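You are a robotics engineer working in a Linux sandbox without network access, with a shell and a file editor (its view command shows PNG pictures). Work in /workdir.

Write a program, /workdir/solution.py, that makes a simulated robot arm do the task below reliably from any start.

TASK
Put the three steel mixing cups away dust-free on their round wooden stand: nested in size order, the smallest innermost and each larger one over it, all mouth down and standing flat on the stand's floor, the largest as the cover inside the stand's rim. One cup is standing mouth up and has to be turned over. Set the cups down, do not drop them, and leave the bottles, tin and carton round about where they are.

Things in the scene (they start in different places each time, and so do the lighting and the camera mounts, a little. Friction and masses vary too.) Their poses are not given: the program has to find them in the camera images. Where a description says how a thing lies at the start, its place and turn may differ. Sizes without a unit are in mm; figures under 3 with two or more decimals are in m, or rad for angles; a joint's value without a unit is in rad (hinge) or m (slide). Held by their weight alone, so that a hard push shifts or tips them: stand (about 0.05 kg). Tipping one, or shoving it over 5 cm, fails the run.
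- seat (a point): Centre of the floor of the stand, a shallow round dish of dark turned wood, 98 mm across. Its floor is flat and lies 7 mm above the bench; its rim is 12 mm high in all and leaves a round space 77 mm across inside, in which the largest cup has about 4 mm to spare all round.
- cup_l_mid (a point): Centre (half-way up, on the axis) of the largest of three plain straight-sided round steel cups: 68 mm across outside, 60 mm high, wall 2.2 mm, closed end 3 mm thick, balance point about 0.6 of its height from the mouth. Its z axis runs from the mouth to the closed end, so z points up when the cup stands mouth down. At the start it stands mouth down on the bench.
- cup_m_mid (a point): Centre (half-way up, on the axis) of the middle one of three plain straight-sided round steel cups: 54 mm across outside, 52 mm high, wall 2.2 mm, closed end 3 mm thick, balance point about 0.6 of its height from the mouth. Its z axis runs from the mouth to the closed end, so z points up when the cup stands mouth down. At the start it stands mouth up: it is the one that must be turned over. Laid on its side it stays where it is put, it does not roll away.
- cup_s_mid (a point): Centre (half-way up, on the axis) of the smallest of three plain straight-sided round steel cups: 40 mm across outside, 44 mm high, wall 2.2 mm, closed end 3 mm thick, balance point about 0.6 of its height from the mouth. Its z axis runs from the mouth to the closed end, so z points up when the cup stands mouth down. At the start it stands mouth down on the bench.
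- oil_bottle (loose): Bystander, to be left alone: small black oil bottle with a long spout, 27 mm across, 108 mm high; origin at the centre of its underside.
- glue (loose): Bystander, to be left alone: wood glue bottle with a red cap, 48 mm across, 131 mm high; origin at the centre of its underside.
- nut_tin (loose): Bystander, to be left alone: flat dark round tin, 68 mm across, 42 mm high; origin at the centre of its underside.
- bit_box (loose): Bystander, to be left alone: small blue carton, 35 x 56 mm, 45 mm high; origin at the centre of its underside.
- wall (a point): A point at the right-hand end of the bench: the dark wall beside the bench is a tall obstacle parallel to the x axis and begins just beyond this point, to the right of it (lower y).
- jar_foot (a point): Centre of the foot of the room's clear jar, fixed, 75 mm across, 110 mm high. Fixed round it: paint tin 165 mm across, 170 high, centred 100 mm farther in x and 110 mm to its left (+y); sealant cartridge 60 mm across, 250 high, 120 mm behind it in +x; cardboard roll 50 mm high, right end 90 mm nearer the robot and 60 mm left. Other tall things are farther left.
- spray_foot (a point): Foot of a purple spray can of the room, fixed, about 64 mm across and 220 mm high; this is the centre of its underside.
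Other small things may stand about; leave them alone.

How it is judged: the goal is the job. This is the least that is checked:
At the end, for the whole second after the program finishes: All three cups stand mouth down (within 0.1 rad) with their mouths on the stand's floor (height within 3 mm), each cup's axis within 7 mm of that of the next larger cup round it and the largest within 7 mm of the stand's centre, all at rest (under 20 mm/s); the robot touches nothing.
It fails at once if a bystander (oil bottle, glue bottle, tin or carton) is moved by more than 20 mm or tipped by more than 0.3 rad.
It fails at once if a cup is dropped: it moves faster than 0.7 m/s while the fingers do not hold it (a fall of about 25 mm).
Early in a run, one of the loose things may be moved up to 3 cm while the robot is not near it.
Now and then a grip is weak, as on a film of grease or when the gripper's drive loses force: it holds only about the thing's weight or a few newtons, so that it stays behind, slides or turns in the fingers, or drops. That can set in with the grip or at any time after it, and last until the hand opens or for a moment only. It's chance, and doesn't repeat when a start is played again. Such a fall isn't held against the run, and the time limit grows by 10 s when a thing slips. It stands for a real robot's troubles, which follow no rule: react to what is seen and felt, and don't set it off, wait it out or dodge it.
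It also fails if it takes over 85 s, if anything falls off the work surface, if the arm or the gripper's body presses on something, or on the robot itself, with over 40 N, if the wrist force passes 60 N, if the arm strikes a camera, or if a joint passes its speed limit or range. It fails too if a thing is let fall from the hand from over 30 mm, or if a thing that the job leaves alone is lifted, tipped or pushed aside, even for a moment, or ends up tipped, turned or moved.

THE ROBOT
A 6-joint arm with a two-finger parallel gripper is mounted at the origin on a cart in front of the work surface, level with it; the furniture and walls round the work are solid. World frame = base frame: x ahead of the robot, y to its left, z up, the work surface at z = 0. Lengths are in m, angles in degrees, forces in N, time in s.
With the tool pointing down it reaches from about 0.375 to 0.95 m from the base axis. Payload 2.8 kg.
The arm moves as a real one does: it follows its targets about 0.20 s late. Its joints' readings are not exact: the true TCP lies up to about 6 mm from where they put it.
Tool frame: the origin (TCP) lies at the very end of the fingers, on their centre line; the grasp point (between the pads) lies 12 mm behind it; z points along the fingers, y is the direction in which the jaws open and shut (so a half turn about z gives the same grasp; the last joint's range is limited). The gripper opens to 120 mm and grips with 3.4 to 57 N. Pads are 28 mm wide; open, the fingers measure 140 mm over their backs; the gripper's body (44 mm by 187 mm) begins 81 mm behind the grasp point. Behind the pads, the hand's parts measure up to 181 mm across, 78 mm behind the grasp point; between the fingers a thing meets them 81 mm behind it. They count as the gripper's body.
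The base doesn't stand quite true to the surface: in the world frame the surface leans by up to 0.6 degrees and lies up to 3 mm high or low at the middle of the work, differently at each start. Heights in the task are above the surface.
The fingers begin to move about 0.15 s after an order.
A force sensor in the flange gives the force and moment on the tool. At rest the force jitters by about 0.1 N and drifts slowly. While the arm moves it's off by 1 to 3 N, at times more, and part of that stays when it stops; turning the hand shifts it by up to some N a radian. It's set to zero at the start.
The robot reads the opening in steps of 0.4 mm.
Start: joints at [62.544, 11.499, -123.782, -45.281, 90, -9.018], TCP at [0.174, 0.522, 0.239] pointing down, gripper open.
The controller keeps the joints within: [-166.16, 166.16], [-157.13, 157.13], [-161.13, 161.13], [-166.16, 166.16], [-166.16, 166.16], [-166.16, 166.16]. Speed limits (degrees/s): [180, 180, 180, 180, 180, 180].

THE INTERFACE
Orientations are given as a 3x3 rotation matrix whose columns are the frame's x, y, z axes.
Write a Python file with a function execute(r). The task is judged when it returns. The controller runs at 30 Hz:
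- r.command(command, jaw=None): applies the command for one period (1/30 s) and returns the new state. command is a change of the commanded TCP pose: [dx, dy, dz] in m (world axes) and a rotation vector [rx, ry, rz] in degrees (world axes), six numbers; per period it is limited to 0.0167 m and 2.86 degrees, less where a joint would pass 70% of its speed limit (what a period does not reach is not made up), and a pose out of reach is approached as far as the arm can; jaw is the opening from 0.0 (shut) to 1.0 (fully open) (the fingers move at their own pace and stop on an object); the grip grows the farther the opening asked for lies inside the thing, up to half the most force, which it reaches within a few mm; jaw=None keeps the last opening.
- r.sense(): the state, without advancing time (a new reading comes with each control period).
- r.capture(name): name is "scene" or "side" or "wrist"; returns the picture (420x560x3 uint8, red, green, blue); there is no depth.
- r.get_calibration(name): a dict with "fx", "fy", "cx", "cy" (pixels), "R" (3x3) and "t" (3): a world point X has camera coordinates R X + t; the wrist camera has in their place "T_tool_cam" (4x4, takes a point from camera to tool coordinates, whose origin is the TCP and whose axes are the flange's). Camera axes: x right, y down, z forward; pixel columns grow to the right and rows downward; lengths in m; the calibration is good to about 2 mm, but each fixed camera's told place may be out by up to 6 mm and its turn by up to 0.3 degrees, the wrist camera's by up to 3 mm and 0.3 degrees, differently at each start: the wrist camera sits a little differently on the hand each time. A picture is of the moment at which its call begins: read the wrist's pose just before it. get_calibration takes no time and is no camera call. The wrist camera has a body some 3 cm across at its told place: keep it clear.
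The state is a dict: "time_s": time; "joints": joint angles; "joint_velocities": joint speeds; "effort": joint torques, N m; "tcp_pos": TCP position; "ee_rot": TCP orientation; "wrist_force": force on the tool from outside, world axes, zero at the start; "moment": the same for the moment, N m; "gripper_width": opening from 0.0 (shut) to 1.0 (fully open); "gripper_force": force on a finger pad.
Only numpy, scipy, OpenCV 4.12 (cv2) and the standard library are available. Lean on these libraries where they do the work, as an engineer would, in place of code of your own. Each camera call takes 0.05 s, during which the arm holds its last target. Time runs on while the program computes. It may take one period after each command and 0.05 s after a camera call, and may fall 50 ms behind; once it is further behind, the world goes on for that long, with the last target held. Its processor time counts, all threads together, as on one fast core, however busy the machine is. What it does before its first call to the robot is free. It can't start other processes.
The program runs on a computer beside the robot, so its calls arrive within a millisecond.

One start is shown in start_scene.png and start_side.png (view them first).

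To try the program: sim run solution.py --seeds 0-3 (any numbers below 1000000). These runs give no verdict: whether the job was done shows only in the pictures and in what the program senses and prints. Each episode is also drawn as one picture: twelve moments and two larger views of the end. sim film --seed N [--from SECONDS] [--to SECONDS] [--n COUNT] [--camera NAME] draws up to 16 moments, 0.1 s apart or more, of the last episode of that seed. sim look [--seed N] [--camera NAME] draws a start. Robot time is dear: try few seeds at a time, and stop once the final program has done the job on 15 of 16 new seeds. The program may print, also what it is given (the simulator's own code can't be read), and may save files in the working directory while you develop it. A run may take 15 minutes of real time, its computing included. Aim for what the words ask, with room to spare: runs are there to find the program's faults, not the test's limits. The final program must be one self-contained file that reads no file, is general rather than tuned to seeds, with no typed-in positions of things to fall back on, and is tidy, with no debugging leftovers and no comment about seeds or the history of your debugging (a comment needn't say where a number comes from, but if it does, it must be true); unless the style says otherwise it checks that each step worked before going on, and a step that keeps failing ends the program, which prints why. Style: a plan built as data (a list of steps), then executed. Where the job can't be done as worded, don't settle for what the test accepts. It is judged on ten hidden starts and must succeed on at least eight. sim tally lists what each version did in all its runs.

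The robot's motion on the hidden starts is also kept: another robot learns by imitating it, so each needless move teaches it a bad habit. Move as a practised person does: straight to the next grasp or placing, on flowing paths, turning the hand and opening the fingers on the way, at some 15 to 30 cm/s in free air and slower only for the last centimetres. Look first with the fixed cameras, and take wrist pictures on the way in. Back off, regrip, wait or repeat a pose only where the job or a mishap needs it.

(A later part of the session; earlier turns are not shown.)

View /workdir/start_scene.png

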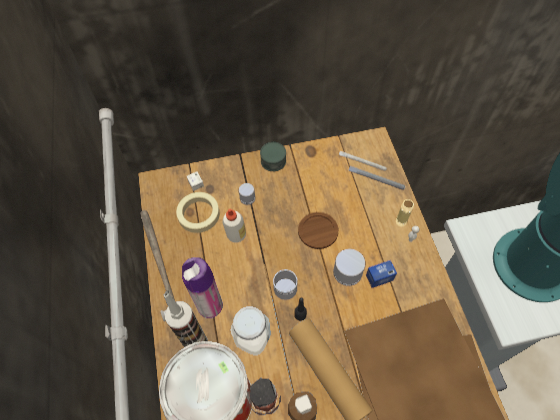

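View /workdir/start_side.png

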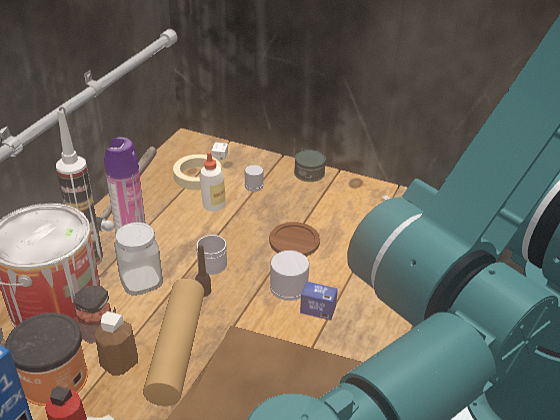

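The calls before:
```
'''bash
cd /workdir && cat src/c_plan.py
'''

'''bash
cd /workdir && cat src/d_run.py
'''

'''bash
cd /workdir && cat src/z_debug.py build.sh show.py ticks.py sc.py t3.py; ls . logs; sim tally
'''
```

```text

# ---------------------------------------------------------------- planning

YAWS = np.arange(-180., 180, 15)
TILTS = np.array([-60., -45, -30, -15, 0, 15, 30, 45, 60])
FINGER_GAP = .011           # between each pad and the cup when the jaws are open for it
BASE_COLUMN = (0, 0, .085, .4)
WALL_GAP = .02              # between the bench's edges and the walls
LEAST_CLEARANCE, GOOD_CLEARANCE = .005, .028
SPEED, TURN_SPEED, JOINT_SPEED, ACCELERATION = .28, 75., 100., .7
NO_LOAD = np.zeros((0, 4))
PLAIN_DEPTH, TURNING_DEPTH = .003, .007     # how far the fingertips reach past a cup's centre
TOP_GRASP = .015            # how far they reach down a cup that is hemmed in by tall things
# Pitches in which a cup may rest on the bench on its way to the stand, shortest ways first.
ROUTES = [(), (90,), (0,), (90, 0), (180, 90), (90, 90), (180, 90, 0)]


def opening_for(cup):
    return 2 * (cup.radius + FINGER_GAP)


def grasp_pose(centre, yaw, tilt, depth):
    tcp = centre - depth * pitched_axis(yaw, tilt)
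    return np.concatenate([tcp, np.stack([yaw, tilt], -1)], -1)


def pitch_of(axis, yaw):
    return np.degrees(np.arctan2(-dot(axis, heading(yaw)), axis[2]))


def usable_yaw(yaw, point):
    """The equivalent yaw that lies within the last joint's turn about the arm's heading."""
    arm = bearing(point) - 9
    return arm + wrap(yaw - arm)


def joint_room(joints):
    """How far the joints are from their limits, scaled to compare with a gap in metres."""
    return .003 * np.minimum(joints - JOINT_LOW, JOINT_HIGH - joints).min(-1)


def raised(pose, height):
    return pose + [0, 0, height, 0, 0]


class Obstacles:
    """Clearance of the robot from the given things and from the room."""

    def __init__(self, bench, things):
        self.bench = bench
        jar = bench.things["jar"].centre
        self.left = jar[1] + .16
        self.columns = np.vstack([[thing.column() for thing in things],
                                  ROUND_THE_JAR + [jar[0], jar[1], 0, 0], BASE_COLUMN]).astype(np.float32)

    def room(self, points):
        """Level distance from points to the nearest thing, whatever its height."""
        gaps = level_distance(points[:, None], self.columns) - self.columns[:, 2]
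        return np.minimum(gaps.min(1), self.bench.clutter_distance(points))

    def clearance(self, poses, opening, load=NO_LOAD):
        """Least gap for each hand pose; a joint's room to its limit counts as a gap too.
        load: spheres that cover a held cup, in the tool frame."""
        joints = inverse_kinematics(poses)
        result = joint_room(joints)
        usable = result > 0
        if not usable.any():
            return result
        poses, bench = poses[usable], self.bench
        hand = np.vstack([hand_spheres(opening), load])
        links, link_radii = arm_spheres(joints[usable])
        points = np.concatenate([poses[:, None, :3] + hand[:, :3] @ hand_rotation(poses).swapaxes(1, 2),
                                 links], 1).astype(np.float32)
        radii = np.r_[hand[:, 3], link_radii].astype(np.float32)
        x, y, z = np.ascontiguousarray(np.moveaxis(points, -1, 0))
        floor = np.r_[np.where(hand[:, 2] < -.08, .015, -1), np.full(len(link_radii), .07)]
        gap = np.minimum.reduce([z - floor, y - bench.right + WALL_GAP, bench.far + WALL_GAP - x,
                                 np.maximum(self.left - y, z - .13)]).astype(np.float32)
        shapes = [(bench.clutter_distance(points), CLUTTER_HEIGHT)]
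        shapes += [(np.sqrt((x - cx) ** 2 + (y - cy) ** 2) - radius, top)
                   for cx, cy, radius, top in self.columns]
        for beside, top in shapes:
            gap = np.minimum(gap, np.sqrt(np.maximum(beside, 0) ** 2 + np.maximum(z - top, 0) ** 2))
        result[usable] = np.minimum(result[usable], (gap - radii).min(1))
        return result


@dataclass
class Step:
    """One entry of the plan."""
    action: str                 # "pick", "place" or "leave"
    cup: Thing
    yaw: float = 0.
    tilt: float = 0.
    pitch: float = 0.           # of the cup, when it is picked or placed
    depth: float = 0.
    spot: np.ndarray = None     # place on the bench to put it; None is the stand

    def __str__(self):
        where = "" if self.action != "place" else " on the " + ("stand" if self.spot is None else "bench")
        return f"{self.action} the {self.cup.name}{where}"


@dataclass
class Options:
    """The ways to do one step, as parallel arrays, each with the best way to get to it."""
    step: Step
    centre: np.ndarray
    pose: np.ndarray
    pitch: np.ndarray
    rest: np.ndarray            # equal where the cup rests in the same way
    penalty: np.ndarray
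    on_bench: bool = False
    cost: np.ndarray = None
    source: np.ndarray = None
    before: "Options" = None

    @property
    def grip(self):
        """Equal where the cup sits in the hand in the same way."""
        return np.rint((self.pitch - self.pose[:, 4]) / 15).astype(int) % 24

    def after(self, before, action, cup, depth):
        """These options as the step that follows another; costs are rough seconds."""
        if action == "place":
            keys = before.grip, self.grip
        elif before.step.cup is cup:
            keys = before.rest, self.rest
        else:
            keys = np.zeros(len(before.pose)), np.zeros(len(self.pose))
        live = np.flatnonzero(np.isfinite(before.cost))
        i, j = np.nonzero(keys[0][live, None] == keys[1])
        i = live[i]
        change = self.pose[j] - before.pose[i]
        travel = np.linalg.norm(change[:, :3], axis=1) / SPEED
        turn = np.linalg.norm(change[:, 3:], axis=1) / TURN_SPEED
        total = before.cost[i] + np.hypot(travel, turn) + .3 * turn + self.penalty[j] + 2
        cost, source = np.full(len(self.pose), np.inf), np.zeros(len(self.pose), int)
        np.minimum.at(cost, j, total)
        best = total == cost[j]
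        source[j[best]] = i[best]
        return replace(self, step=replace(self.step, action=action, cup=cup, depth=depth),
                       cost=cost, source=source, before=before)


def hand_options(obstacles, cup, centres, pitches, depth, yaws=YAWS, swing=False):
    """Clear hand poses on a cup that rests at any of the centres.  pitches: for each yaw, the
    pitch or pitches it may have.  swing: the hand must also be free to turn upright there."""
    place, turn, tilt = np.meshgrid(np.arange(len(centres)), np.arange(len(yaws)), TILTS, indexing="ij")
    poses = grasp_pose(centres[place], usable_yaw(yaws[turn], centres[place]), tilt, depth)
    gap = obstacles.clearance(poses.reshape(-1, 5), opening_for(cup)).reshape(tilt.shape)
    gap = np.minimum(gap, joint_room(inverse_kinematics(raised(poses, .08))))
    if swing:
        upright = len(TILTS) // 2
        for half in (gap[..., upright:], gap[..., upright::-1]):
            np.minimum.accumulate(half, -1, out=half)
    penalty = (6 * ramp(gap, GOOD_CLEARANCE, LEAST_CLEARANCE) ** 2.5 + .5 * ramp(gap, .06, GOOD_CLEARANCE)
               + .6 * abs(tilt) / 45 + 1.2 * (abs(tilt) > 50) + .4 * (tilt != 0))
    clear = gap > LEAST_CLEARANCE
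    pitches = np.broadcast_to(pitches, (len(pitches), len(yaws)))
    count = len(pitches)
    rest = [(place * len(yaws) + turn) * count + k if swing else place for k in range(count)]
    return Options(Step("", cup), np.tile(centres[place[clear]], (count, 1)),
                   np.tile(poses[clear], (count, 1)), pitches[:, turn[clear]].ravel(),
                   np.concatenate([key[clear] for key in rest]), np.tile(penalty[clear], count))


def free_spots(bench, obstacles, cup):
    """Roomy places on the bench, not far off the cup's way to the stand."""
    spots = FLOOR[::7, ::7].reshape(-1, 3)
    reach = np.linalg.norm(spots, axis=1)
    spots = spots[bench.on_bench(spots, .1) & (reach > .42) & (reach < .78)
                  & (spots[:, 1] < bench.things["jar"].centre[1] - .02)]
    room = obstacles.room(spots) - np.hypot(cup.radius, cup.height / 2)
    detour = sum(level_distance(spots, end.centre) for end in (cup, bench.stand))
    order = np.argsort(detour - 6 * np.minimum(room, .05))
    return spots[order[room[order] > .012][:30]]


def rest_options(bench, obstacles, cup, pitch, depth):
    """Hand poses for resting a cup on the bench at a pitch, and for taking it up again."""
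    lying = pitch == 90
    centres = free_spots(bench, obstacles, cup) + (bench.level + (cup.radius if lying else cup.height / 2)) * UP
    options = hand_options(obstacles, cup, centres, [[90.], [-90.]] if lying else [[float(pitch)]],
                           depth, swing=lying)
    options.penalty += 1.5 * ramp(obstacles.room(options.centre), .085, .05)
    return replace(options, on_bench=True)


def least_cost(options):
    return np.inf if options is None else options.cost.min(initial=np.inf)


def plan_cup(bench, cup, others, start, held, depth):
    """The options for setting one cup on the stand, linked back to start; None if there are none."""
    obstacles = Obstacles(bench, others)
    by_the_stand = Obstacles(bench, [thing for thing in others
                                     if level_distance(thing.centre, bench.stand.centre) > .01])
    if not held:
        yaws = YAWS if cup.upright else bearing(cup.axis) + np.array([0., 180.])
        pitches = pitch_of(np.sign(cup.axis[2]) * UP if cup.upright else cup.axis, yaws)[None]
        start = hand_options(obstacles, cup, cup.centre[None], pitches, depth, yaws).after(
            start, "pick", cup, depth)
    if least_cost(start) == np.inf:
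        return None
    seat = hand_options(by_the_stand, cup, bench.seat(cup)[None], [[0.]], depth)
    seat.penalty += .8 * (seat.pose[:, 4] > 0)      # from there the held cup hides the stand
    rests, best = {}, None
    for route in ROUTES if depth > 0 else ROUTES[:1]:
        if least_cost(best) < least_cost(start) + 6 * len(route) + 9:
            break
        options = start
        for pitch in route:
            if pitch not in rests:
                rests[pitch] = rest_options(bench, obstacles, cup, pitch, depth)
            options = rests[pitch].after(options, "place", cup, depth)
            options = rests[pitch].after(options, "pick", cup, depth)
        best = min(best, seat.after(options, "place", cup, depth), key=least_cost)
    return best


def make_plan(bench, pose, grip):
    """The steps that finish the job from the present hand pose and grip (None: empty hand)."""
    pitch = pose[4] + (grip.pitch if grip else 0)
    options = Options(Step("", grip.cup if grip else None), pose[None, :3], pose[None],
                      np.array([pitch]), np.zeros(1), np.zeros(1), cost=np.zeros(1))
    things = list(bench.things.values())
    for cup in bench.cups[len(bench.nested):]:
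        things.remove(cup)
        held = grip is not None and grip.cup is cup
        plain = cup.upright and cup.axis[2] > 0
        best = plan_cup(bench, cup, things, options, held, PLAIN_DEPTH if plain else TURNING_DEPTH)
        if plain and not held and least_cost(best) > least_cost(options) + 12:
            by_its_top = plan_cup(bench, cup, things, options, held, TOP_GRASP - cup.height / 2)
            best = min(best, by_its_top, key=least_cost)
        if best is None:
            raise GiveUp(f"there is no room to bring the {cup.name} to the stand")
        options = best
        things.append(replace(cup, centre=bench.seat(cup), axis=UP))
    steps, k = [Step("leave", bench.cups[-1])], options.cost.argmin()
    while options.before is not None:
        steps.insert(0, replace(options.step, yaw=options.pose[k, 3], tilt=options.pose[k, 4],
                                pitch=options.pitch[k],
                                spot=options.centre[k] if options.on_bench else None))
        options, k = options.before, options.source[k]
    return steps


ARCH = BSpline.design_matrix(np.linspace(0, 1, 61), [0] * 4 + [1 / 3, 2 / 3] + [1] * 4, 3).toarray()


def arch(obstacles, start, end, opening, load=NO_LOAD):
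    """The shortest of a family of smooth curves from start to end, coming down on it from
    above, that keeps clear of everything."""
    way = end - start
    aside = unit(np.cross(UP, way[:3])) * max(np.linalg.norm(way[:2]), .2)
    low = max(end[2], min(start[2], end[2] + .03))
    curves = []
    for top in low + np.array([.015, .035, .06, .09, .13, .18, .25]):
        for bulge, lean in product((0, -.15, .15, -.3, .3), (1, .3)):
            points = start + np.array([0, 0, .3, .7, 1, 1])[:, None] * way
            points[2:4, :3] += bulge * aside
            points[2:4, 4] *= lean
            points[1:5, 2] = np.maximum(points[1:5, 2], top)
            curves.append(ARCH @ points)
    curves = np.array(curves)
    lengths = np.linalg.norm(np.diff(curves, axis=1) * [1, 1, 1, .002, .002], axis=-1)
    if len(load):       # rather carry past things than over them
        lengths *= 1 + .7 * (obstacles.room(curves[:, 1:, :3].reshape(-1, 3)) < .02).reshape(lengths.shape)
    curves = curves[lengths.sum(1).argsort()]
    spare = []
    for batch in np.split(curves[:, ::2], 10):
        gap = obstacles.clearance(batch.reshape(-1, 5), opening, load).reshape(len(batch), -1)
        wanted = np.full(gap.shape, .022)
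        for k in (0, -1):
            away = np.linalg.norm(batch[..., :3] - batch[:, [k], :3], axis=-1)
            wanted = np.minimum(wanted, gap[:, [k]] - .003 + .15 * away)
        spare.extend((gap - wanted)[:, 1:].min(1))
        if max(spare) > 0:
            return curves[np.argmax(np.array(spare) > 0)]
    if max(spare) < -.012:
        raise GiveUp("there is no clear way for the hand")
    return curves[np.argmax(spare)]


class Path:
    """Hand poses along a line, with the speed allowed on it.  Turning counts as length."""

    def __init__(self, poses, slow=lambda left: SPEED):
        steps = np.diff(poses, axis=0) * np.repeat([1, SPEED / TURN_SPEED], (3, 2))
        joints = abs(np.diff(inverse_kinematics(poses), axis=0)).max(1) * SPEED / JOINT_SPEED
        along = np.r_[0, np.cumsum(np.maximum(np.linalg.norm(steps, axis=1), joints) + 1e-9)]
        self.length = along[-1]
        self.along, step = np.linspace(0, self.length, max(int(self.length / .002), 8), retstep=True)
        self.poses = np.stack([np.interp(self.along, along, p) for p in poses.T], 1)
        direction = uniform_filter1d(np.gradient(self.poses[:, :3], step, axis=0), 7, axis=0)
        bend = np.linalg.norm(np.gradient(direction, step, axis=0), axis=1)
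        limit = np.minimum(np.sqrt(ACCELERATION / (bend + 1e-6)), slow(self.length - self.along))
        limit[-1] = .01
        braking = np.minimum(limit, SPEED) ** 2 + 2 * ACCELERATION * self.along
        self.speeds = np.sqrt(np.minimum.accumulate(braking[::-1])[::-1] - 2 * ACCELERATION * self.along)

    def pose(self, along):
        return np.array([np.interp(along, self.along, p) for p in self.poses.T])
```

```text

# ---------------------------------------------------------------- moving

class Arm:
    """Sends hand poses to the robot and keeps the recent readings."""

    def __init__(self, robot):
        self.robot = robot
        self.state = robot.sense()
        self.sent = arm_frames(START_JOINTS)[2:4]
        self.pose = np.r_[self.sent[0], START_JOINTS[0] - START_JOINTS[5], 0]
        self.opening = MAX_OPENING
        self.forces = []
        self.path, self.along, self.speed = None, 0., 0.
        self.shift, self.wanted_shift = np.zeros(5), np.zeros(5)

    @property
    def width(self):
        return self.state["gripper_width"] * MAX_OPENING

    @property
    def left(self):
        """Length of path still to go."""
        return self.path.length - self.along

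    def actual(self):
        """The hand pose that the joints report."""
        rot = self.state["ee_rot"]
        yaw = self.pose[3] + wrap(bearing(rot[:, 1]) + 90 - self.pose[3])
        return np.r_[self.state["tcp_pos"], yaw, pitch_of(-rot[:, 2], yaw)]

    def send(self, pose):
        """Command a pose for one period."""
        self.pose = pose
        move = pose[:3] - self.sent[0]
        turn = Rotation.from_matrix(hand_rotation(pose) @ self.sent[1].T).as_rotvec(degrees=True)
        share = 1 / max(1, np.linalg.norm(move) / .016, np.linalg.norm(turn) / 2.8)
        self.sent = (self.sent[0] + share * move,
                     Rotation.from_rotvec(share * turn, degrees=True).as_matrix() @ self.sent[1])
        self.state = self.robot.command(share * np.r_[move, turn], self.opening / MAX_OPENING)
        self.forces.append(self.state["wrist_force"])

    def hold(self, seconds, until=lambda: False):
        for _ in range(round(seconds / DT)):
            if until():
                return True
            self.send(self.pose)
        return until()

    def advance(self, limit=SPEED):
        """Go one period farther along the path, easing in any correction of its goal."""
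        self.speed = min(np.interp(self.along, self.path.along, self.path.speeds),
                         np.clip(limit, self.speed - 2 * ACCELERATION * DT, self.speed + ACCELERATION * DT))
        self.along = min(self.along + self.speed * DT, self.path.length)
        most = np.array([.07, .07, .07, 20, 20]) * DT
        self.shift += np.clip(self.wanted_shift - self.shift, -most, most)
        self.send(self.path.pose(self.along) + self.shift)

    def correcting(self, by):
        """Whether a correction of more than this is still being eased in."""
        return np.linalg.norm(self.wanted_shift[:3] - self.shift[:3]) > by

    def begin(self, path):
        self.path, self.along, self.speed = path, 0., 0.
        self.shift, self.wanted_shift = np.zeros(5), np.zeros(5)

    def run(self, path):
        self.begin(path)
        while self.left > 0:
            self.advance()

    def brake(self):
        while self.path is not None and self.left > 0 and self.speed > 0:
            self.advance(0)

    def yield_to_touch(self):
        """Take back the part of a descent that the hand has not yet made."""
        self.speed = 0.
        self.send(raised(self.pose, self.state["tcp_pos"][2] + .0015 - self.pose[2]))

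    def pushed_up(self):
        """How much the upward force on the hand has just grown."""
        lifts = np.array(self.forces[-14:])[:, 2]
        return lifts[-1] - np.median(lifts[:-3])


def axis_in_hand(pitch):
    """A cup's axis in the tool frame, for its pitch relative to the hand."""
    return pitched_axis(0., pitch) * [1, 1, -1]


@dataclass
class Grip:
    """How a cup sits in the hand."""
    cup: Thing
    centre: np.ndarray          # in the tool frame
    pitch: float                # the cup's pitch less the hand's tilt
    width: float
    measured: bool = False

    def cup_at(self, tcp, rot):
        return replace(self.cup, centre=tcp + rot @ self.centre, axis=rot @ self.axis)

    @property
    def axis(self):
        return axis_in_hand(self.pitch)

    def update(self, seen, tcp, rot):
        """Take over a measured pose of the cup; returns how far it has slid and turned."""
        centre, axis = (seen.centre - tcp) @ rot, seen.axis @ rot
        pitch = np.degrees(np.arctan2(-axis[0], -axis[2]))
        change = np.linalg.norm((centre - self.centre)[::2]), abs(wrap(pitch - self.pitch))
        self.centre, self.pitch = centre, pitch
        self.cup.centre, self.cup.axis = seen.centre, seen.axis
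        return change

    def spheres(self):
        """Small spheres round both ends of the cup, in the tool frame."""
        rim = heading(np.arange(0., 360, 45))[:, :2] @ np.array(across(self.axis)) * self.cup.radius
        points = np.vstack([self.centre + end * self.cup.height * self.axis + rim for end in (-.5, .5)])
        return np.c_[points, np.full(len(points), .002)]

    def hand_pose(self, centre, yaw, pitch):
        """The hand pose that brings the cup to a centre and pitch."""
        pose = np.r_[centre, yaw, wrap(pitch - self.pitch)]
        pose[:3] -= hand_rotation(pose) @ self.centre
        return pose


# ---------------------------------------------------------------- the job

SQUEEZE = .008              # the jaws are asked to close this far inside the cup
FIRM_GRIP = 18.             # N on a pad; a sound grip gives about 28
TOUCH_FORCE = 3.5
OVERSHOOT = .012            # how far past its expected height a cup is lowered in search of touch
MOST_MISHAPS = 5            # in any one step


def fingertip_sag(pose):
    """How far the fingertips' lower corners lie below the TCP."""
    return .014 * abs(np.sin(np.radians(pose[4])))


class Job:
    """Carries out plans, checks each step and recovers from mishaps."""

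    def __init__(self, robot):
        self.robot = robot
        self.arm = Arm(robot)
        self.offsets = {}
        self.bench = Bench(self.look("scene"), self.look("side"))
        self.offsets = self.bench.offsets
        self.grip = None
        self.aligned = False        # whether the map has been tied to the wrist camera yet
        self.outdated = False       # whether something has been moved since the plan was made

    def run(self):
        plan, mishaps = [], Counter()
        while True:
            if not plan or self.outdated:
                plan, self.outdated = make_plan(self.bench, self.arm.pose, self.grip), False
            step = plan.pop(0)
            try:
                getattr(self, step.action)(step)
                if step.action == "leave":
                    return
            except Mishap as mishap:
                print(f"{step}: {mishap}")
                self.arm.brake()
                plan = []
                mishaps[str(step)] += 1
                if not isinstance(mishap, Changed):
                    self.recover(step.cup)
                if mishaps[str(step)] > MOST_MISHAPS:
                    raise GiveUp(f"'{step}' keeps failing: {mishap}") from None

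    # ------------------------------------------------------------ looking

    def look(self, name):
        state = self.robot.sense()
        return View(name, self.robot.capture(name), self.robot.get_calibration(name), state,
                    self.offsets.get(name, np.zeros(3)))

    def in_sight(self, point):
        """Whether the wrist camera has the point in its picture, clear of the gripper's body."""
        state, mount = self.arm.state, np.asarray(self.robot.get_calibration("wrist")["T_tool_cam"])
        x, y, z = ((point - state["tcp_pos"]) @ state["ee_rot"] - mount[:3, 3]) @ mount[:3, :3]
        return abs(x) < .75 * z and -.55 * z < y < .36 * z

    def things_but(self, *left_out):
        return [thing for thing in self.bench.things.values() if thing not in left_out]

    def track(self, things):
        """Check the places of things; the side view helps where the arm hides a cup or the stand."""
        unseen, moved = self.bench.track(self.look("scene"), things)
        unseen = [thing for thing in unseen if thing in (self.bench.stand, *self.bench.cups)]
        if unseen:
            moved |= self.bench.track(self.look("side"), unseen)[1]
        self.outdated |= moved
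        return moved

    def check_map(self, cup, known, goal_change, obstacles):
        """See whether anything but the known things has been moved, and if so whether the way
        ahead is still clear."""
        path = self.arm.path
        if self.track([thing for thing in self.bench.loose_things() if thing not in known]):
            ahead = path.poses[np.searchsorted(path.along, self.arm.along) - 1::4]
            before = obstacles.clearance(ahead, opening_for(cup))
            now = Obstacles(self.bench, self.things_but(cup)).clearance(ahead + goal_change(), opening_for(cup))
            if (now < np.minimum(before - .002, .018)).any():
                raise Changed("something has been moved into the way")

    def locate(self, view, thing, covariance, pivots=()):
        """Refine a thing's pose from a wrist picture; returns the new covariance, or None if
        the thing is not seen well."""
        bench = self.bench
        nearer = [other for other in self.things_but(thing, bench.stand, *bench.nested[:-1])
                  if level_distance(other.centre, thing.centre) > .015 and other.top > thing.bottom
                  and np.linalg.norm(other.centre - view.eye) < np.linalg.norm(thing.centre - view.eye)]
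        view = view.without(nearer + (bench.nested[-1:] if thing is bench.stand else []))
        if np.linalg.norm(thing.centre - view.state["tcp_pos"]) > .025:
            view.hide_fingers()
        fits = [view.fit(thing, covariance, pivots)]
        if fits[0][2] < .85:
            centre, score, seen = view.search(thing, .036, .004)
            if seen > .5 and score > .5:
                fits.append(view.fit(replace(thing, centre=centre), spread(.006), pivots))
        fitted, fitted_covariance, agreement = max(fits, key=lambda fit: fit[2])
        if agreement < GOOD_FIT:
            return None
        gap = fitted.centre - thing.centre
        if not self.aligned and np.linalg.norm(gap[:2]) < .016:
            bench.shift(gap)
            self.aligned = True
        elif thing is bench.stand:
            for inner in bench.nested:
                inner.centre = inner.centre + gap
        thing.centre, thing.axis = fitted.centre, fitted.axis
        self.confirm_mouth(view, thing)
        return fitted_covariance + spread(.001)

    def confirm_mouth(self, view, cup):
        verdict = view.end_check(cup) if cup.doubtful else 0
        if verdict:
            cup.doubtful = False
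        if verdict < 0:
            cup.axis = -cup.axis
            if self.grip:
                self.grip.pitch = wrap(self.grip.pitch + 180)
            raise Changed("the cup is the other way round")

    def feel_grip(self):
        if self.arm.width < self.grip.width - .003:
            raise Mishap("the cup has left the fingers")
        if self.arm.state["gripper_force"] < FIRM_GRIP:
            raise Mishap("the grip has gone weak")

    def watch_grip(self, view):
        """Measure how the cup sits in the hand; the first time it may differ a little from plan."""
        grip, tcp, rot = self.grip, view.state["tcp_pos"], view.state["ee_rot"]
        fitted, _, agreement = view.fit(grip.cup_at(tcp, rot), spread(.004), [rot[:, 1]])
        if agreement < GOOD_FIT:
            fitted = self.search_hand(view)
        if fitted is None:
            if agreement < .4:
                raise Mishap("the cup is not seen between the fingers")
            fitted = grip.cup_at(tcp, rot)      # a confusing background: keep what was known
        slid, turned = grip.update(fitted, tcp, rot)
        if slid > (.005 if grip.measured else .008) or turned > (7 if grip.measured else 12):
            raise Mishap(f"the cup has slid {slid * 1000:.0f} mm and turned {turned:.0f} degrees")
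        grip.measured = True
        self.confirm_mouth(view, grip.cup)

    def search_hand(self, view):
        """The held cup's pose, however it may have slid or turned; None if it is not made out."""
        grip, tcp, rot = self.grip, view.state["tcp_pos"], view.state["ee_rot"]
        x, z, turn = (values.ravel() for values in np.meshgrid(
            np.arange(-.02, .021, .005), np.arange(-.015, .031, .005), np.arange(-75, 76, 15)))
        centres = np.c_[x, np.full(len(x), grip.centre[1]), z]
        return view.best_fit(grip.cup, tcp + centres @ rot.T, axis_in_hand(grip.pitch + turn) @ rot.T,
                             lambda axis: [rot[:, 1]])

    # ------------------------------------------------------------ the steps

    def exit_pose(self):
        """Straight above the hand, where the open fingers are clear of what lies between them."""
        pose = self.arm.pose
        tops = [cup.top for cup in self.bench.cups if level_distance(cup.centre, pose) < .07]
        return raised(pose, max(0, max(tops, default=-1) + fingertip_sag(pose) + .008 - pose[2]))

    def pick(self, step):
        """Go to a cup, refining its pose on the way in, and grip it."""
        arm, bench, cup, opening = self.arm, self.bench, step.cup, opening_for(step.cup)
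        pivots = () if cup.upright else (UP,)
        if cup.upright:
            cup.axis = np.sign(cup.axis[2]) * UP

        def goal():
            yaw = step.yaw + (wrap(2 * (bearing(cup.axis) - step.yaw)) / 2 if pivots else 0)
            return grasp_pose(cup.centre, yaw, step.tilt, step.depth)

        end = goal()
        obstacles = Obstacles(bench, self.things_but(cup))
        swing = grasp_pose(cup.centre, np.full(30, end[3]), np.linspace(arm.pose[4], end[4], 30), step.depth)
        gap = arm.pose - swing[0]
        swing += np.linspace(1, 0, 30)[:, None] * gap
        if (np.linalg.norm(gap[:3]) < .025 and abs(gap[:3] @ hand_rotation(end)[:, 1]) < .007
                and abs(gap[3]) < 16 and obstacles.clearance(swing, opening).min() > 0):
            arm.begin(Path(swing))
            lift, rise, pictures, checks = 0, 0, [.12, .04], 0
        else:
            start, rise = self.exit_pose(), cup.top + fingertip_sag(end) + .012 - end[2]
            curve = arch(Obstacles(bench, self.things_but()), start, raised(end, rise), opening)
            arm.begin(Path(np.vstack([arm.pose, curve, end]),
                           lambda left: np.interp(left, [rise / 2, rise + .06], [.08, SPEED])))
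            lift, pictures = start[2] - arm.pose[2], [rise + left for left in (.14, .06, .005, -.025)]
            checks = 1 if self.aligned else 2
        covariance, fixes = spread(.008 if rise else .004), 0
        while arm.left > 0:
            if arm.along >= lift:
                arm.opening = opening
            if pictures and arm.left <= pictures[0]:
                pictures = [left for left in pictures[1:] if left < arm.left - .02]
                if checks:
                    self.check_map(cup, [cup] if fixes else [], lambda: goal() - end, obstacles)
                    checks -= 1
                if self.in_sight(cup.centre) and (arm.left > rise - .02 or fixes < 2):
                    refined = self.locate(self.look("wrist"), cup, covariance, pivots)
                    if refined is not None:
                        covariance, fixes = refined, fixes + 1
                if len(pictures) < 2 and not fixes and (not pictures or self.in_sight(cup.centre)):
                    raise Mishap("the cup is not where it was expected")
                arm.wanted_shift = goal() - end
            arm.advance(0 if arm.left < rise and arm.correcting(.004) else SPEED)
            if arm.left < rise and arm.pushed_up() > 2 * TOUCH_FORCE:
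                arm.yield_to_touch()
                raise Mishap("the fingers met something")
        while arm.correcting(1e-6):
            arm.advance()
        arm.hold(.4, lambda: np.linalg.norm(arm.state["tcp_pos"] - arm.pose[:3]) < .007)
        self.close_on(cup)

    def close_on(self, cup):
        arm = self.arm
        arm.opening = 2 * cup.radius - SQUEEZE
        if not arm.hold(.7, lambda: arm.state["gripper_force"] > FIRM_GRIP):
            raise Mishap("the grip is weak" if arm.width > arm.opening + .004 else "the jaws are empty")
        arm.hold(2 * DT)
        if abs(arm.width - 2 * cup.radius) > .003:
            raise Mishap(f"the jaws have closed to {arm.width * 1000:.0f} mm")
        pose = arm.actual()
        if level_distance(cup.centre, self.bench.stand.centre) > .08:
            self.bench.level = cup.bottom
        self.grip = Grip(cup, (cup.centre - pose[:3]) @ hand_rotation(pose),
                         wrap(pitch_of(cup.axis, pose[3]) - pose[4]), arm.width)

    def place(self, step):
        """Carry the held cup to the stand or to a spot on the bench, and set it down by touch."""
        arm, bench, cup, grip = self.arm, self.bench, step.cup, self.grip
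        on_stand = step.spot is None

        def goal():
            if on_stand:
                return grip.hand_pose(bench.seat(cup), step.yaw, step.pitch)
            height = bench.level + cup.half_height(pitched_axis(step.yaw, step.pitch))
            return grip.hand_pose(np.r_[step.spot[:2], height], step.yaw, step.pitch)

        end = goal()
        depth = 0 if not on_stand else bench.nested[-1].height if bench.nested else .005
        rise = depth + .016
        held = grip.cup_at(arm.pose[:3], hand_rotation(arm.pose))
        floor = max([bench.level] + [thing.top for thing in (bench.stand, *bench.nested) if
                                     level_distance(thing.centre, held.centre) < thing.radius + cup.radius])
        obstacles = Obstacles(bench, self.things_but(cup))
        curve = arch(obstacles, raised(arm.pose, max(0, floor + .022 - held.bottom)), raised(end, rise),
                     opening_for(cup), grip.spheres())
        arm.begin(Path(np.vstack([arm.pose, curve, raised(end, -OVERSHOOT)]), lambda left: np.interp(
            left - OVERSHOOT, [.002, .014, depth + .02, rise + .07], [.018, .05, .05, SPEED])))
        pictures = [OVERSHOOT + rise + left for left in ((.13, .06, -.002) if on_stand else (.13, .01))]
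        next_watch = .03
        covariance, fixes, checked, patience = spread(.005), 0, False, .7
        while arm.left > 0:
            self.feel_grip()
            due = pictures and arm.left <= pictures[0]
            if due or (pictures and arm.along >= next_watch and arm.left > pictures[0] + .04):
                view = self.look("wrist")
                self.watch_grip(view)
                next_watch = arm.along + .16
            if due:
                pictures = [left for left in pictures[1:] if left < arm.left - .02]
                refined = self.locate(view.without([cup]), bench.stand, covariance) if on_stand else None
                if refined is not None:
                    covariance, fixes = refined, fixes + 1
                if not checked:
                    self.check_map(cup, [cup, bench.stand] if fixes else [cup], lambda: goal() - end, obstacles)
                    checked = True
                if on_stand and not pictures and not fixes:
                    raise Mishap("the stand is not where it was expected")
            arm.wanted_shift = goal() - end
            entering = on_stand and OVERSHOOT + depth + .002 < arm.left < OVERSHOOT + depth + .008
            waiting = entering and patience > 0 and level_distance(arm.state["tcp_pos"], goal()) > .002
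            patience -= waiting * DT
            arm.advance(0 if waiting else SPEED)
            if arm.left < OVERSHOOT + rise - .008 and arm.pushed_up() > TOUCH_FORCE:
                break
        touched = arm.hold(.3, lambda: arm.pushed_up() > TOUCH_FORCE)
        arm.yield_to_touch()
        high = arm.state["tcp_pos"][2] - goal()[2]
        print("high", high, arm.actual() - goal())
        if high > .015:
            raise Mishap(f"the cup met something {high * 1000:.0f} mm above its place")
        self.let_go(step.pitch)
        if not touched:
            raise Mishap("no touch was felt")
        if on_stand:
            cup.centre[2] = bench.seat(cup)[2]
            bench.nested.append(cup)

    def let_go(self, pitch):
        arm, cup = self.arm, self.grip.cup
        cup.centre = self.grip.cup_at(arm.state["tcp_pos"], arm.state["ee_rot"]).centre
        cup.axis = pitched_axis(arm.pose[3], pitch)
        self.grip = None
        self.open_for(cup)

    def open_for(self, cup):
        arm = self.arm
        arm.opening = opening_for(cup)
        if not arm.hold(1, lambda: arm.width > 2 * cup.radius + .008):
            raise GiveUp("the jaws do not open")

    def leave(self, step):
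        """Lift the hand off the finished nest and check it."""
        arm, bench = self.arm, self.bench
        arm.run(Path(np.array([arm.pose, raised(self.exit_pose(), .04)])))
        arm.hold(.2)
        view = self.look("wrist")
        seen = [self.locate(view, thing, spread(.003)) is not None for thing in (bench.stand, step.cup)]
        print("final", seen, step.cup.centre - bench.stand.centre)
        if not all(seen) or not bench.is_seated(step.cup):
            raise Mishap("the cover does not stand inside the rim")

    # ------------------------------------------------------------ recovering

    def holding(self):
        return self.grip is not None and self.arm.width > self.grip.width - .003

    def recover(self, cup):
        """Put down whatever is held and learn where the cups now are."""
        arm, bench = self.arm, self.bench
        if self.holding():
            self.put_down()
        self.grip = None
        self.open_for(cup)
        if cup in bench.nested:
            bench.nested.remove(cup)
        arm.hold(.2)
        in_place = self.is_between_fingers(cup)
        if not in_place:
            self.find_again(cup)
        if bench.is_seated(cup) and cup is bench.cups[len(bench.nested)]:
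            bench.nested.append(cup)
        elif bench.nested and not in_place and .03 < level_distance(cup.centre, bench.stand.centre) < .14:
            inner = bench.nested.pop()      # the fall may have knocked it
            self.find_again(inner)
            if bench.is_seated(inner):
                bench.nested.append(inner)

    def is_between_fingers(self, cup):
        """Whether the cup rests where it was let go; if so its pose is refreshed."""
        if np.linalg.norm(cup.centre - self.arm.pose[:3]) > .04:
            return False
        view = self.look("wrist")
        seen, _, agreement = view.fit(cup, spread(.006), across(cup.axis))
        if agreement < .75 or seen.bottom > self.bench.level + .02:
            return False
        cup.centre, cup.axis = seen.centre, seen.axis
        return True

    def put_down(self):
        """Lower a cup that is badly held onto the nearest free place, and let go."""
        arm, bench, grip, cup = self.arm, self.bench, self.grip, self.grip.cup
        view = self.look("wrist")
        seen = self.search_hand(view)
        if seen is not None:
            grip.update(seen, view.state["tcp_pos"], view.state["ee_rot"])
        held = grip.cup_at(arm.pose[:3], hand_rotation(arm.pose))
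        tilts = np.clip(wrap(np.array([0, 90, 180, -90]) - grip.pitch), -55, 55)
        tilt = tilts[np.argmin(abs(tilts - arm.pose[4]) + 9 * (abs(tilts) == 55))]
        pitch = 90 * round((tilt + grip.pitch) / 90)
        obstacles = Obstacles(bench, self.things_but(cup))
        seat = bench.seat(cup)
        if pitch % 360 == 0 and level_distance(held.centre, seat) < .004 and held.bottom < max(
                thing.top for thing in (bench.stand, *bench.nested)) - .003:
            end = raised(arm.pose, seat[2] - held.centre[2])
            poses = [arm.pose]
        else:
            spots = held.centre + level_grid(.2, .01)
            spots[:, 2] = bench.level + cup.half_height(pitched_axis(0., float(pitch)))
            spots = spots[bench.on_bench(spots, cup.radius) & (obstacles.room(spots) > cup.radius + .012)]
            ends = np.array([grip.hand_pose(spot, arm.pose[3], tilt + grip.pitch) for spot in
                             spots[np.argsort(level_distance(spots, held.centre))[:200]]]).reshape(-1, 5)
            ends = ends[obstacles.clearance(ends, opening_for(cup), grip.spheres()) > LEAST_CLEARANCE]
            if not len(ends):
                raise GiveUp(f"there is nowhere to put the {cup.name} down")
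            end = ends[0]
            if level_distance(end, arm.pose) < .015:
                poses = [arm.pose, raised(end, np.clip(arm.pose[2] - end[2], 0, .012))]
            else:
                poses = [arm.pose, *arch(obstacles, raised(arm.pose, .01), raised(end, .016),
                                         opening_for(cup), grip.spheres())]
        arm.begin(Path(np.array([*poses, raised(end, -.005)]),
                       lambda left: np.interp(left, [.008, .025, .08], [.02, .05, .2])))
        while arm.left > 0 and self.holding() and arm.pushed_up() < (TOUCH_FORCE if arm.speed < .06 else 8):
            arm.advance()
        if arm.left > 0 and self.holding():
            arm.yield_to_touch()
        arm.brake()
        arm.hold(.2)
        self.let_go(pitch)

    def find_again(self, cup):
        """Find a cup with the wrist camera from above; the fixed cameras say where to look."""
        bench = self.bench
        cup.centre[2], cup.axis = bench.level + cup.height / 2, UP
        for attempt in range(3):
            self.look_down_on(cup.centre)
            view = self.look("wrist")
            view.hide_fingers()
            if level_distance(cup.centre, bench.stand.centre) < .12:
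                self.locate(view, bench.stand, spread(.004))
            others = self.things_but(cup, bench.stand, *bench.nested)
            apart = [thing for thing in bench.nested if level_distance(thing.centre, cup.centre) > .03]
            seen = bench.find_cup(view.without(others + apart[-1:]), cup)
            if seen is not None:
                cup.centre, cup.axis, cup.doubtful = seen.centre, seen.axis, view.end_check(seen) == 0
                self.track([thing for thing in bench.loose_things() if thing is not cup])
                return
            if attempt:
                self.look_down_on(.45 * heading(35.))
            for name in ("scene", "side"):
                glimpse = bench.glimpse_cup(self.look(name).without(self.things_but(cup, bench.stand)), cup)
                if glimpse is not None:
                    cup.centre = glimpse
                    break
        raise GiveUp(f"the {cup.name} cannot be found")

    def look_down_on(self, point):
        """Hold the hand upright where the wrist camera has the point in clear view."""
        arm = self.arm
        yaws = usable_yaw(arm.pose[3] + np.array([0., 45, -45, 90, -90, 180]), point)
        poses = np.array([[*(point - .045 * heading(yaw))[:2], height, yaw, 0]
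                          for height in (.11, .16, .27) for yaw in yaws])
        obstacles = Obstacles(self.bench, self.things_but())
        poses = poses[obstacles.clearance(poses, arm.opening) > .02]
        if not len(poses):
            raise GiveUp("the hand cannot get above the cup")
        if np.linalg.norm(poses[0, :3] - arm.pose[:3]) > .03 or abs(arm.pose[4]) > 5:
            start = raised(arm.pose, max(0, .085 - arm.pose[2]))
            arm.run(Path(np.vstack([arm.pose, arch(obstacles, start, poses[0], arm.opening)])))
            arm.hold(.2)


def execute(r):
    try:
        Job(r).run()
    except GiveUp as reason:
        print("Stopped:", reason)
```

```text

import pickle, os, time, traceback, builtins
np.set_printoptions(precision=4, suppress=True, linewidth=200)
LOG={'ticks':[],'pics':[],'fits':[],'txt':[]}
_T=[0]
def print(*a):
    s='%.2f '%_T[0]+' '.join(str(x) for x in a); LOG['txt'].append(s)
    if not str(a[0]).startswith('#'): builtins.print(s)
class Rec:
    def __init__(s,r): s.r=r
    def sense(s):
        st=s.r.sense(); _T[0]=st['time_s']; return st
    def get_calibration(s,n): return s.r.get_calibration(n)
    def capture(s,n):
        st=s.r.sense(); im=s.r.capture(n); LOG['pics'].append((n,im,s.r.get_calibration(n),st)); return im
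    def command(s,c,j=None):
        job=JOB[0]; fake=None
        if FAULT and job and not F['n']:
            if F['u'] is None:
                g=np.random.default_rng(); F['u']=g.uniform(.15,.85); F['k']=g.choice([0,1,1,2,2,3])
            a=job.arm
            if job.grip and F['places']==F['k']+1 and a.along>F['u']*a.path.length and a.left>0:
                F['n']=1; F['w']=job.grip.width; print('INJECT',FAULT,F['k'],'u %.2f'%F['u'],a.actual())
        if F['n']:
            F['n']+=1
            if FAULT=='drop' and F['n']<10: j=(F['w']+.003)/.12
            if FAULT=='drop' and 5<F['n']<17: fake=6.
            if FAULT=='grease' and F['n']<900:
                if j*.12>F['w']: F['n']=999
                else:
                    fake=28.
                    j=(F['w']+(.0012 if F['n']%9<2 else -.001))/.12 if s.r.sense()['gripper_width']*.12>F['w']-.0007 else j
        st=s.r.command(c,j)
        if fake and st['gripper_width']*.12>F['w']-.002: st=dict(st,gripper_force=fake)
        _T[0]=st['time_s']; LOG['ticks'].append((ARM[0].pose.copy(),j,st,np.zeros(6))); return st
ARM=[None];JOB=[None];FAULT=None;F=dict(n=0,u=None,places=0)
_ji=Job.__init__
def _j(s,r): _ji(s,r); JOB[0]=s
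Job.__init__=_j
_ai=Arm.__init__
def _a(s,r): _ai(s,r); ARM[0]=s
Arm.__init__=_a
_fit=View.fit
def fit(s,thing,cov,*a,**k):
    o=_fit(s,thing,cov,*a,**k)
    LOG['fits'].append((len(LOG['pics'])-1 if s.name==LOG['pics'][-1][0] else max(i for i,p in enumerate(LOG['pics']) if p[0]==s.name),thing.name,thing.centre.copy(),thing.axis.copy(),o[0].centre.copy(),o[0].axis.copy(),o[2],np.packbits(s.free)))
    print('#  fit',thing.name,o[0].centre,'d',((o[0].centre-thing.centre)*1e3).round(1),'da %.1f'%np.degrees(np.linalg.norm(o[0].axis-thing.axis)),'sd',(np.sqrt(np.diag(o[1]))*1e3).round(1),'q %.2f'%o[2])
    return o
View.fit=fit
_mp=make_plan
def make_plan(*a):
    p=_mp(*a); print('plan',' '.join('%s%s(%d,%d)'%(s.action[:2],s.cup.name[0].upper(),s.yaw,s.tilt) for s in p)); return p
_sw=View.end_check
def sw(s,c):
    s.uneven=(-1,0); o=_sw(s,c); print('#  end',c.name,np.sign((s.eye-c.centre)@c.axis),'uneven %.2f dark %.0f'%s.uneven,o); return o
View.end_check=sw
_tr=Bench.track
def tr(s,*a):
    old={t:t.centre.copy() for t in s.things.values()};o=_tr(s,*a)
    print('moved' if o[1] else '#  track',a[0].name,[(t.name,((t.centre-old[t])*1e3).round()) for t in old if (t.centre!=old[t]).any()],'unseen',[t.name for t in o[0]])
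    return o
Bench.track=tr
for _n in ('pick','place','leave'):
    def _w(f):
        def g(s,step): print('#',step); F['places']+=step.action=='place'; return f(s,step)
        return g
    setattr(Job,_n,_w(getattr(Job,_n)))
_ex=execute
def execute(r):
    try: _ex(Rec(r))
    except Exception: builtins.print(traceback.format_exc())
    im=LOG['pics'][0][2]; tag='%04d'%(abs(im['t'][0]*1e7+im['t'][1]*1e6)%10000)
    builtins.print('log',tag)
    pickle.dump(LOG,open('logs/%s.pkl'%tag,'wb')); open('logs/%s.txt'%tag,'w').write('\n'.join(LOG['txt'])+'\n')
cat src/a_base.py src/b_vision.py src/c_plan.py src/d_run.py > solution.py
cat solution.py src/z_debug.py > dbg.py
sed "s/FAULT=None/FAULT='drop'/" dbg.py > drop.py; sed "s/FAULT=None/FAULT='grease'/" dbg.py > grease.py
import sys,pickle
exec(open('solution.py').read())
L=pickle.load(open('logs/%s.pkl'%sys.argv[1],'rb'))
t0,t1=map(float,sys.argv[2:4]) if len(sys.argv)>2 else (0,999)
cat={t.name:t for t in catalogue()};ims=[]
for i,(n,im,cal,st) in enumerate(L['pics']):
    if (n!='wrist' and len(sys.argv)<5) or not t0<=st['time_s']<=t1: continue
    v=View(n,im,cal,st);o=im[...,::-1].copy()
    for k,name,c0,a0,c,a,q,free in L['fits']:
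        if k!=i: continue
        free=np.unpackbits(free).reshape(420,560)
        for u in v.project(v.edges(replace(cat[name],centre=c,axis=a))[0]):
            x,y=np.rint(u).astype(int)
            if 0<=x<560 and 0<=y<420: cv2.circle(o,(int(x),int(y)),1,((0,255,0) if q>.6 else (0,0,255)) if free[y,x] else (255,0,0),-1)
    cv2.putText(o,'%.2f'%st['time_s'],(5,410),0,.7,(0,255,255),2);ims.append(o)
c=5 if len(ims)>12 else 3;ims+=[ims[0]*0]*(-len(ims)%c)
m=np.vstack([np.hstack(ims[i:i+c]) for i in range(0,len(ims),c)])
cv2.imwrite('m1.png',cv2.resize(m,None,fx=2000/m.shape[1],fy=2000/m.shape[1],interpolation=cv2.INTER_AREA) if m.shape[1]>2000 else m)
import sys,pickle
exec(open('solution.py').read())
np.set_printoptions(precision=1,suppress=True,linewidth=200,floatmode='fixed')
L=pickle.load(open('logs/%s.pkl'%sys.argv[1],'rb'));t0,t1=map(float,sys.argv[2:4]);k=int(sys.argv[4]) if len(sys.argv)>4 else 1
for p,j,s,lead in L['ticks'][::k]:
    if t0<=s['time_s']<=t1:
        rot=s['ee_rot'];yaw=p[3]+wrap(bearing(rot[:,1])+90-p[3]);a=np.r_[s['tcp_pos'],yaw,pitch_of(-rot[:,2],yaw)]
        m=[1e3,1e3,1e3,1,1]
        print('%.2f'%s['time_s'],p*m,(a-p)*m,'F',s['wrist_force'],'M',s['moment']*100,'j %.1f w %.1f g %.1f'%(j*120,s['gripper_width']*120,s['gripper_force']))
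import sys,pickle
exec(open('solution.py').read())
L=pickle.load(open('logs/%s.pkl'%sys.argv[1],'rb'));ims=[]
b=Bench(View(*L['pics'][0]),View(*L['pics'][1]))
for p in L['pics']:
    if p[0]!='scene':continue
    v=View(*p);im=p[1][...,::-1].copy();im[v.free==0]//=2;im=cv2.resize(im,None,fx=1.5,fy=1.5)
    for x in b.things.values():
        o=v.project(v.outline(x.centre[None],x.axis[None],x.radius,x.height)[0])
        cv2.polylines(im,[cv2.convexHull(((o+.17)*1.5*16).astype('i4'))],True,(0,255,0),1,16,4)
    im=im[130:550,215:695].copy();cv2.putText(im,'%.2f'%p[3]['time_s'],(5,410),0,.7,(0,255,255),2);ims.append(im)
ims+=[ims[0]*0]*(-len(ims)%4);cv2.imwrite('m1.png',np.vstack([np.hstack(ims[i:i+4]) for i in range(0,len(ims),4)]))
import pickle,glob,time,sys,copy as cp
exec(open('solution.py').read())
np.set_printoptions(precision=3,suppress=True,linewidth=200)
D=[pickle.load(open(f,'rb')) for f in sorted(glob.glob('data/p*.pkl'))]
B=[Bench(*[View(n,d[n],d[n+'_cal'],d['s']) for n in('scene','side')]) for d in D]
mov=['stand','small cup','middle cup','large cup']
def gaps(b):
    T=list(b.things.values())
    return min(level_distance(a.centre,c.centre)-a.radius-c.radius for a in T for c in T if a is not c and a.name in mov)
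print('gaps',np.array([gaps(b) for b in B]))
for n in B[0].things: P=np.array([b.things[n].centre for b in B]);print(n,P.min(0),P.max(0))
rng=np.random.default_rng(int(sys.argv[2]));N=int(sys.argv[1])
for k in range(N):
    b=cp.deepcopy(B[k%16])
    while k>=16:
        for n in mov:
            while 1:
                t=b.things[n];t.centre[:2]=rng.uniform([.41,-.43 if 'sm' in n or 'mi' in n else -.34],[.69,.0])
                if .45<np.hypot(*t.centre[:2])<.73 and b.clutter_distance(t.centre)>t.radius+.015:break
        if gaps(b)>.012:break
    pose=np.array([.174,.522,.239,71.56,0]);t=time.time()
    try: P=make_plan(b,pose,None)
    except GiveUp as e: print(k,e,{n[:3]:t.centre[:2] for n,t in b.things.items()});continue
    t=time.time()-t;out=[];T=0;grip=None
    for s in P[:-1]:
        cup=s.cup;rest=[x for x in b.things.values() if x is not cup]
        try:
            if s.action=='pick':
                end=grasp_pose(cup.centre,s.yaw,s.tilt,s.depth);grip=Grip(cup,np.array([0,0,-s.depth]),wrap(s.pitch-s.tilt),0);load=NO_LOAD
                ob=Obstacles(b,rest+[cup]);rise=cup.top+fingertip_sag(end)+.012-end[2]
                if level_distance(pose,end)<.025 and abs(pose[3]-end[3])<16: curve=grasp_pose(cup.centre,np.full(30,s.yaw),np.linspace(pose[4],s.tilt,30),s.depth);ob=Obstacles(b,rest)
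                else: curve=arch(ob,raised(pose,.04),raised(end,rise),opening_for(cup))
            else:
                c=b.seat(cup) if s.spot is None else s.spot;end=grip.hand_pose(c,s.yaw,s.pitch);ob=Obstacles(b,rest);load=grip.spheres()
                rise=.016+(0 if s.spot is not None else b.nested[-1].height if b.nested else .005)
                curve=arch(ob,raised(pose,.022),raised(end,rise),opening_for(cup),load)
                cup.centre=c;cup.axis=pitched_axis(s.yaw,s.pitch)
                if s.spot is None:b.nested.append(cup)
        except GiveUp as e: out.append('FAIL');pose=end;continue
        p=Path(np.vstack([pose,curve,end]));T+=(np.diff(p.along)/p.speeds[1:]).sum()
        g=Obstacles(b,[x for x in rest if level_distance(x.centre,cup.centre)>.01]).clearance(end[None],opening_for(cup))[0]
        out.append('%s%s(%d,%d|%d,%d,^%d)'%(s.action[:2],cup.name[0].upper(),round(s.yaw),s.tilt,g*1e3,ob.clearance(curve,opening_for(cup),load).min()*1e3,curve[:,2].max()*100));pose=end
    print(k,'%.2f %.1f'%(t,T),' '.join(out))
.:
build.sh
c.py
data
dbg.py
drop.py
dyn.py
dyn2.py
ed.py
gl.py
grease.py
kin.py
logs
m1.png
m2.png
m3.png
mk.py
old
pics
probe.py
probe2.py
sc.py
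show.py
solution.py
src
st.py
start_scene.png
start_side.png
t1.py
t2.py
t3.py
ticks.py
tr.py
v.py
v2.py
v3.py
w.py
zo.py

logs:
0557.pkl
0557.txt
1406.pkl
1406.txt
5094.pkl
5094.txt
7449.pkl
7449.txt
9949.pkl
9949.txt
version 1, probe.py: 16 runs, on seeds 0-15; peak wrist force 1 N, highest fall 0 mm, largest shift of a thing to be left alone 4 mm
version 2, probe2.py: 1 runs, on seeds 1; peak wrist force 2 N, highest fall 0 mm, largest shift of a thing to be left alone 4 mm
version 3, dbg.py: 1 runs, on seeds 1; peak wrist force 29 N, highest fall 0 mm, largest shift of a thing to be left alone 4 mm
version 4, dbg.py: 1 runs, on seeds 1; peak wrist force 16 N, highest fall 0 mm, largest shift of a thing to be left alone 4 mm
version 5, dbg.py: 4 runs, on seeds 0-3; peak wrist force 23 N, highest fall 0 mm, largest shift of a thing to be left alone 4 mm
version 6, dbg.py: 4 runs, on seeds 0,2-4; peak wrist force 29 N, highest fall 0 mm, largest shift of a thing to be left alone 4 mm
version 7, dbg.py: 8 runs, on seeds 5-12; peak wrist force 28 N, highest fall 0 mm, largest shift of a thing to be left alone 4 mm
version 8, drop.py: 6 runs, on seeds 13-18; peak wrist force 29 N, highest fall 59 mm, largest shift of a thing to be left alone 4 mm
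The program as it stands hasn't run.
```

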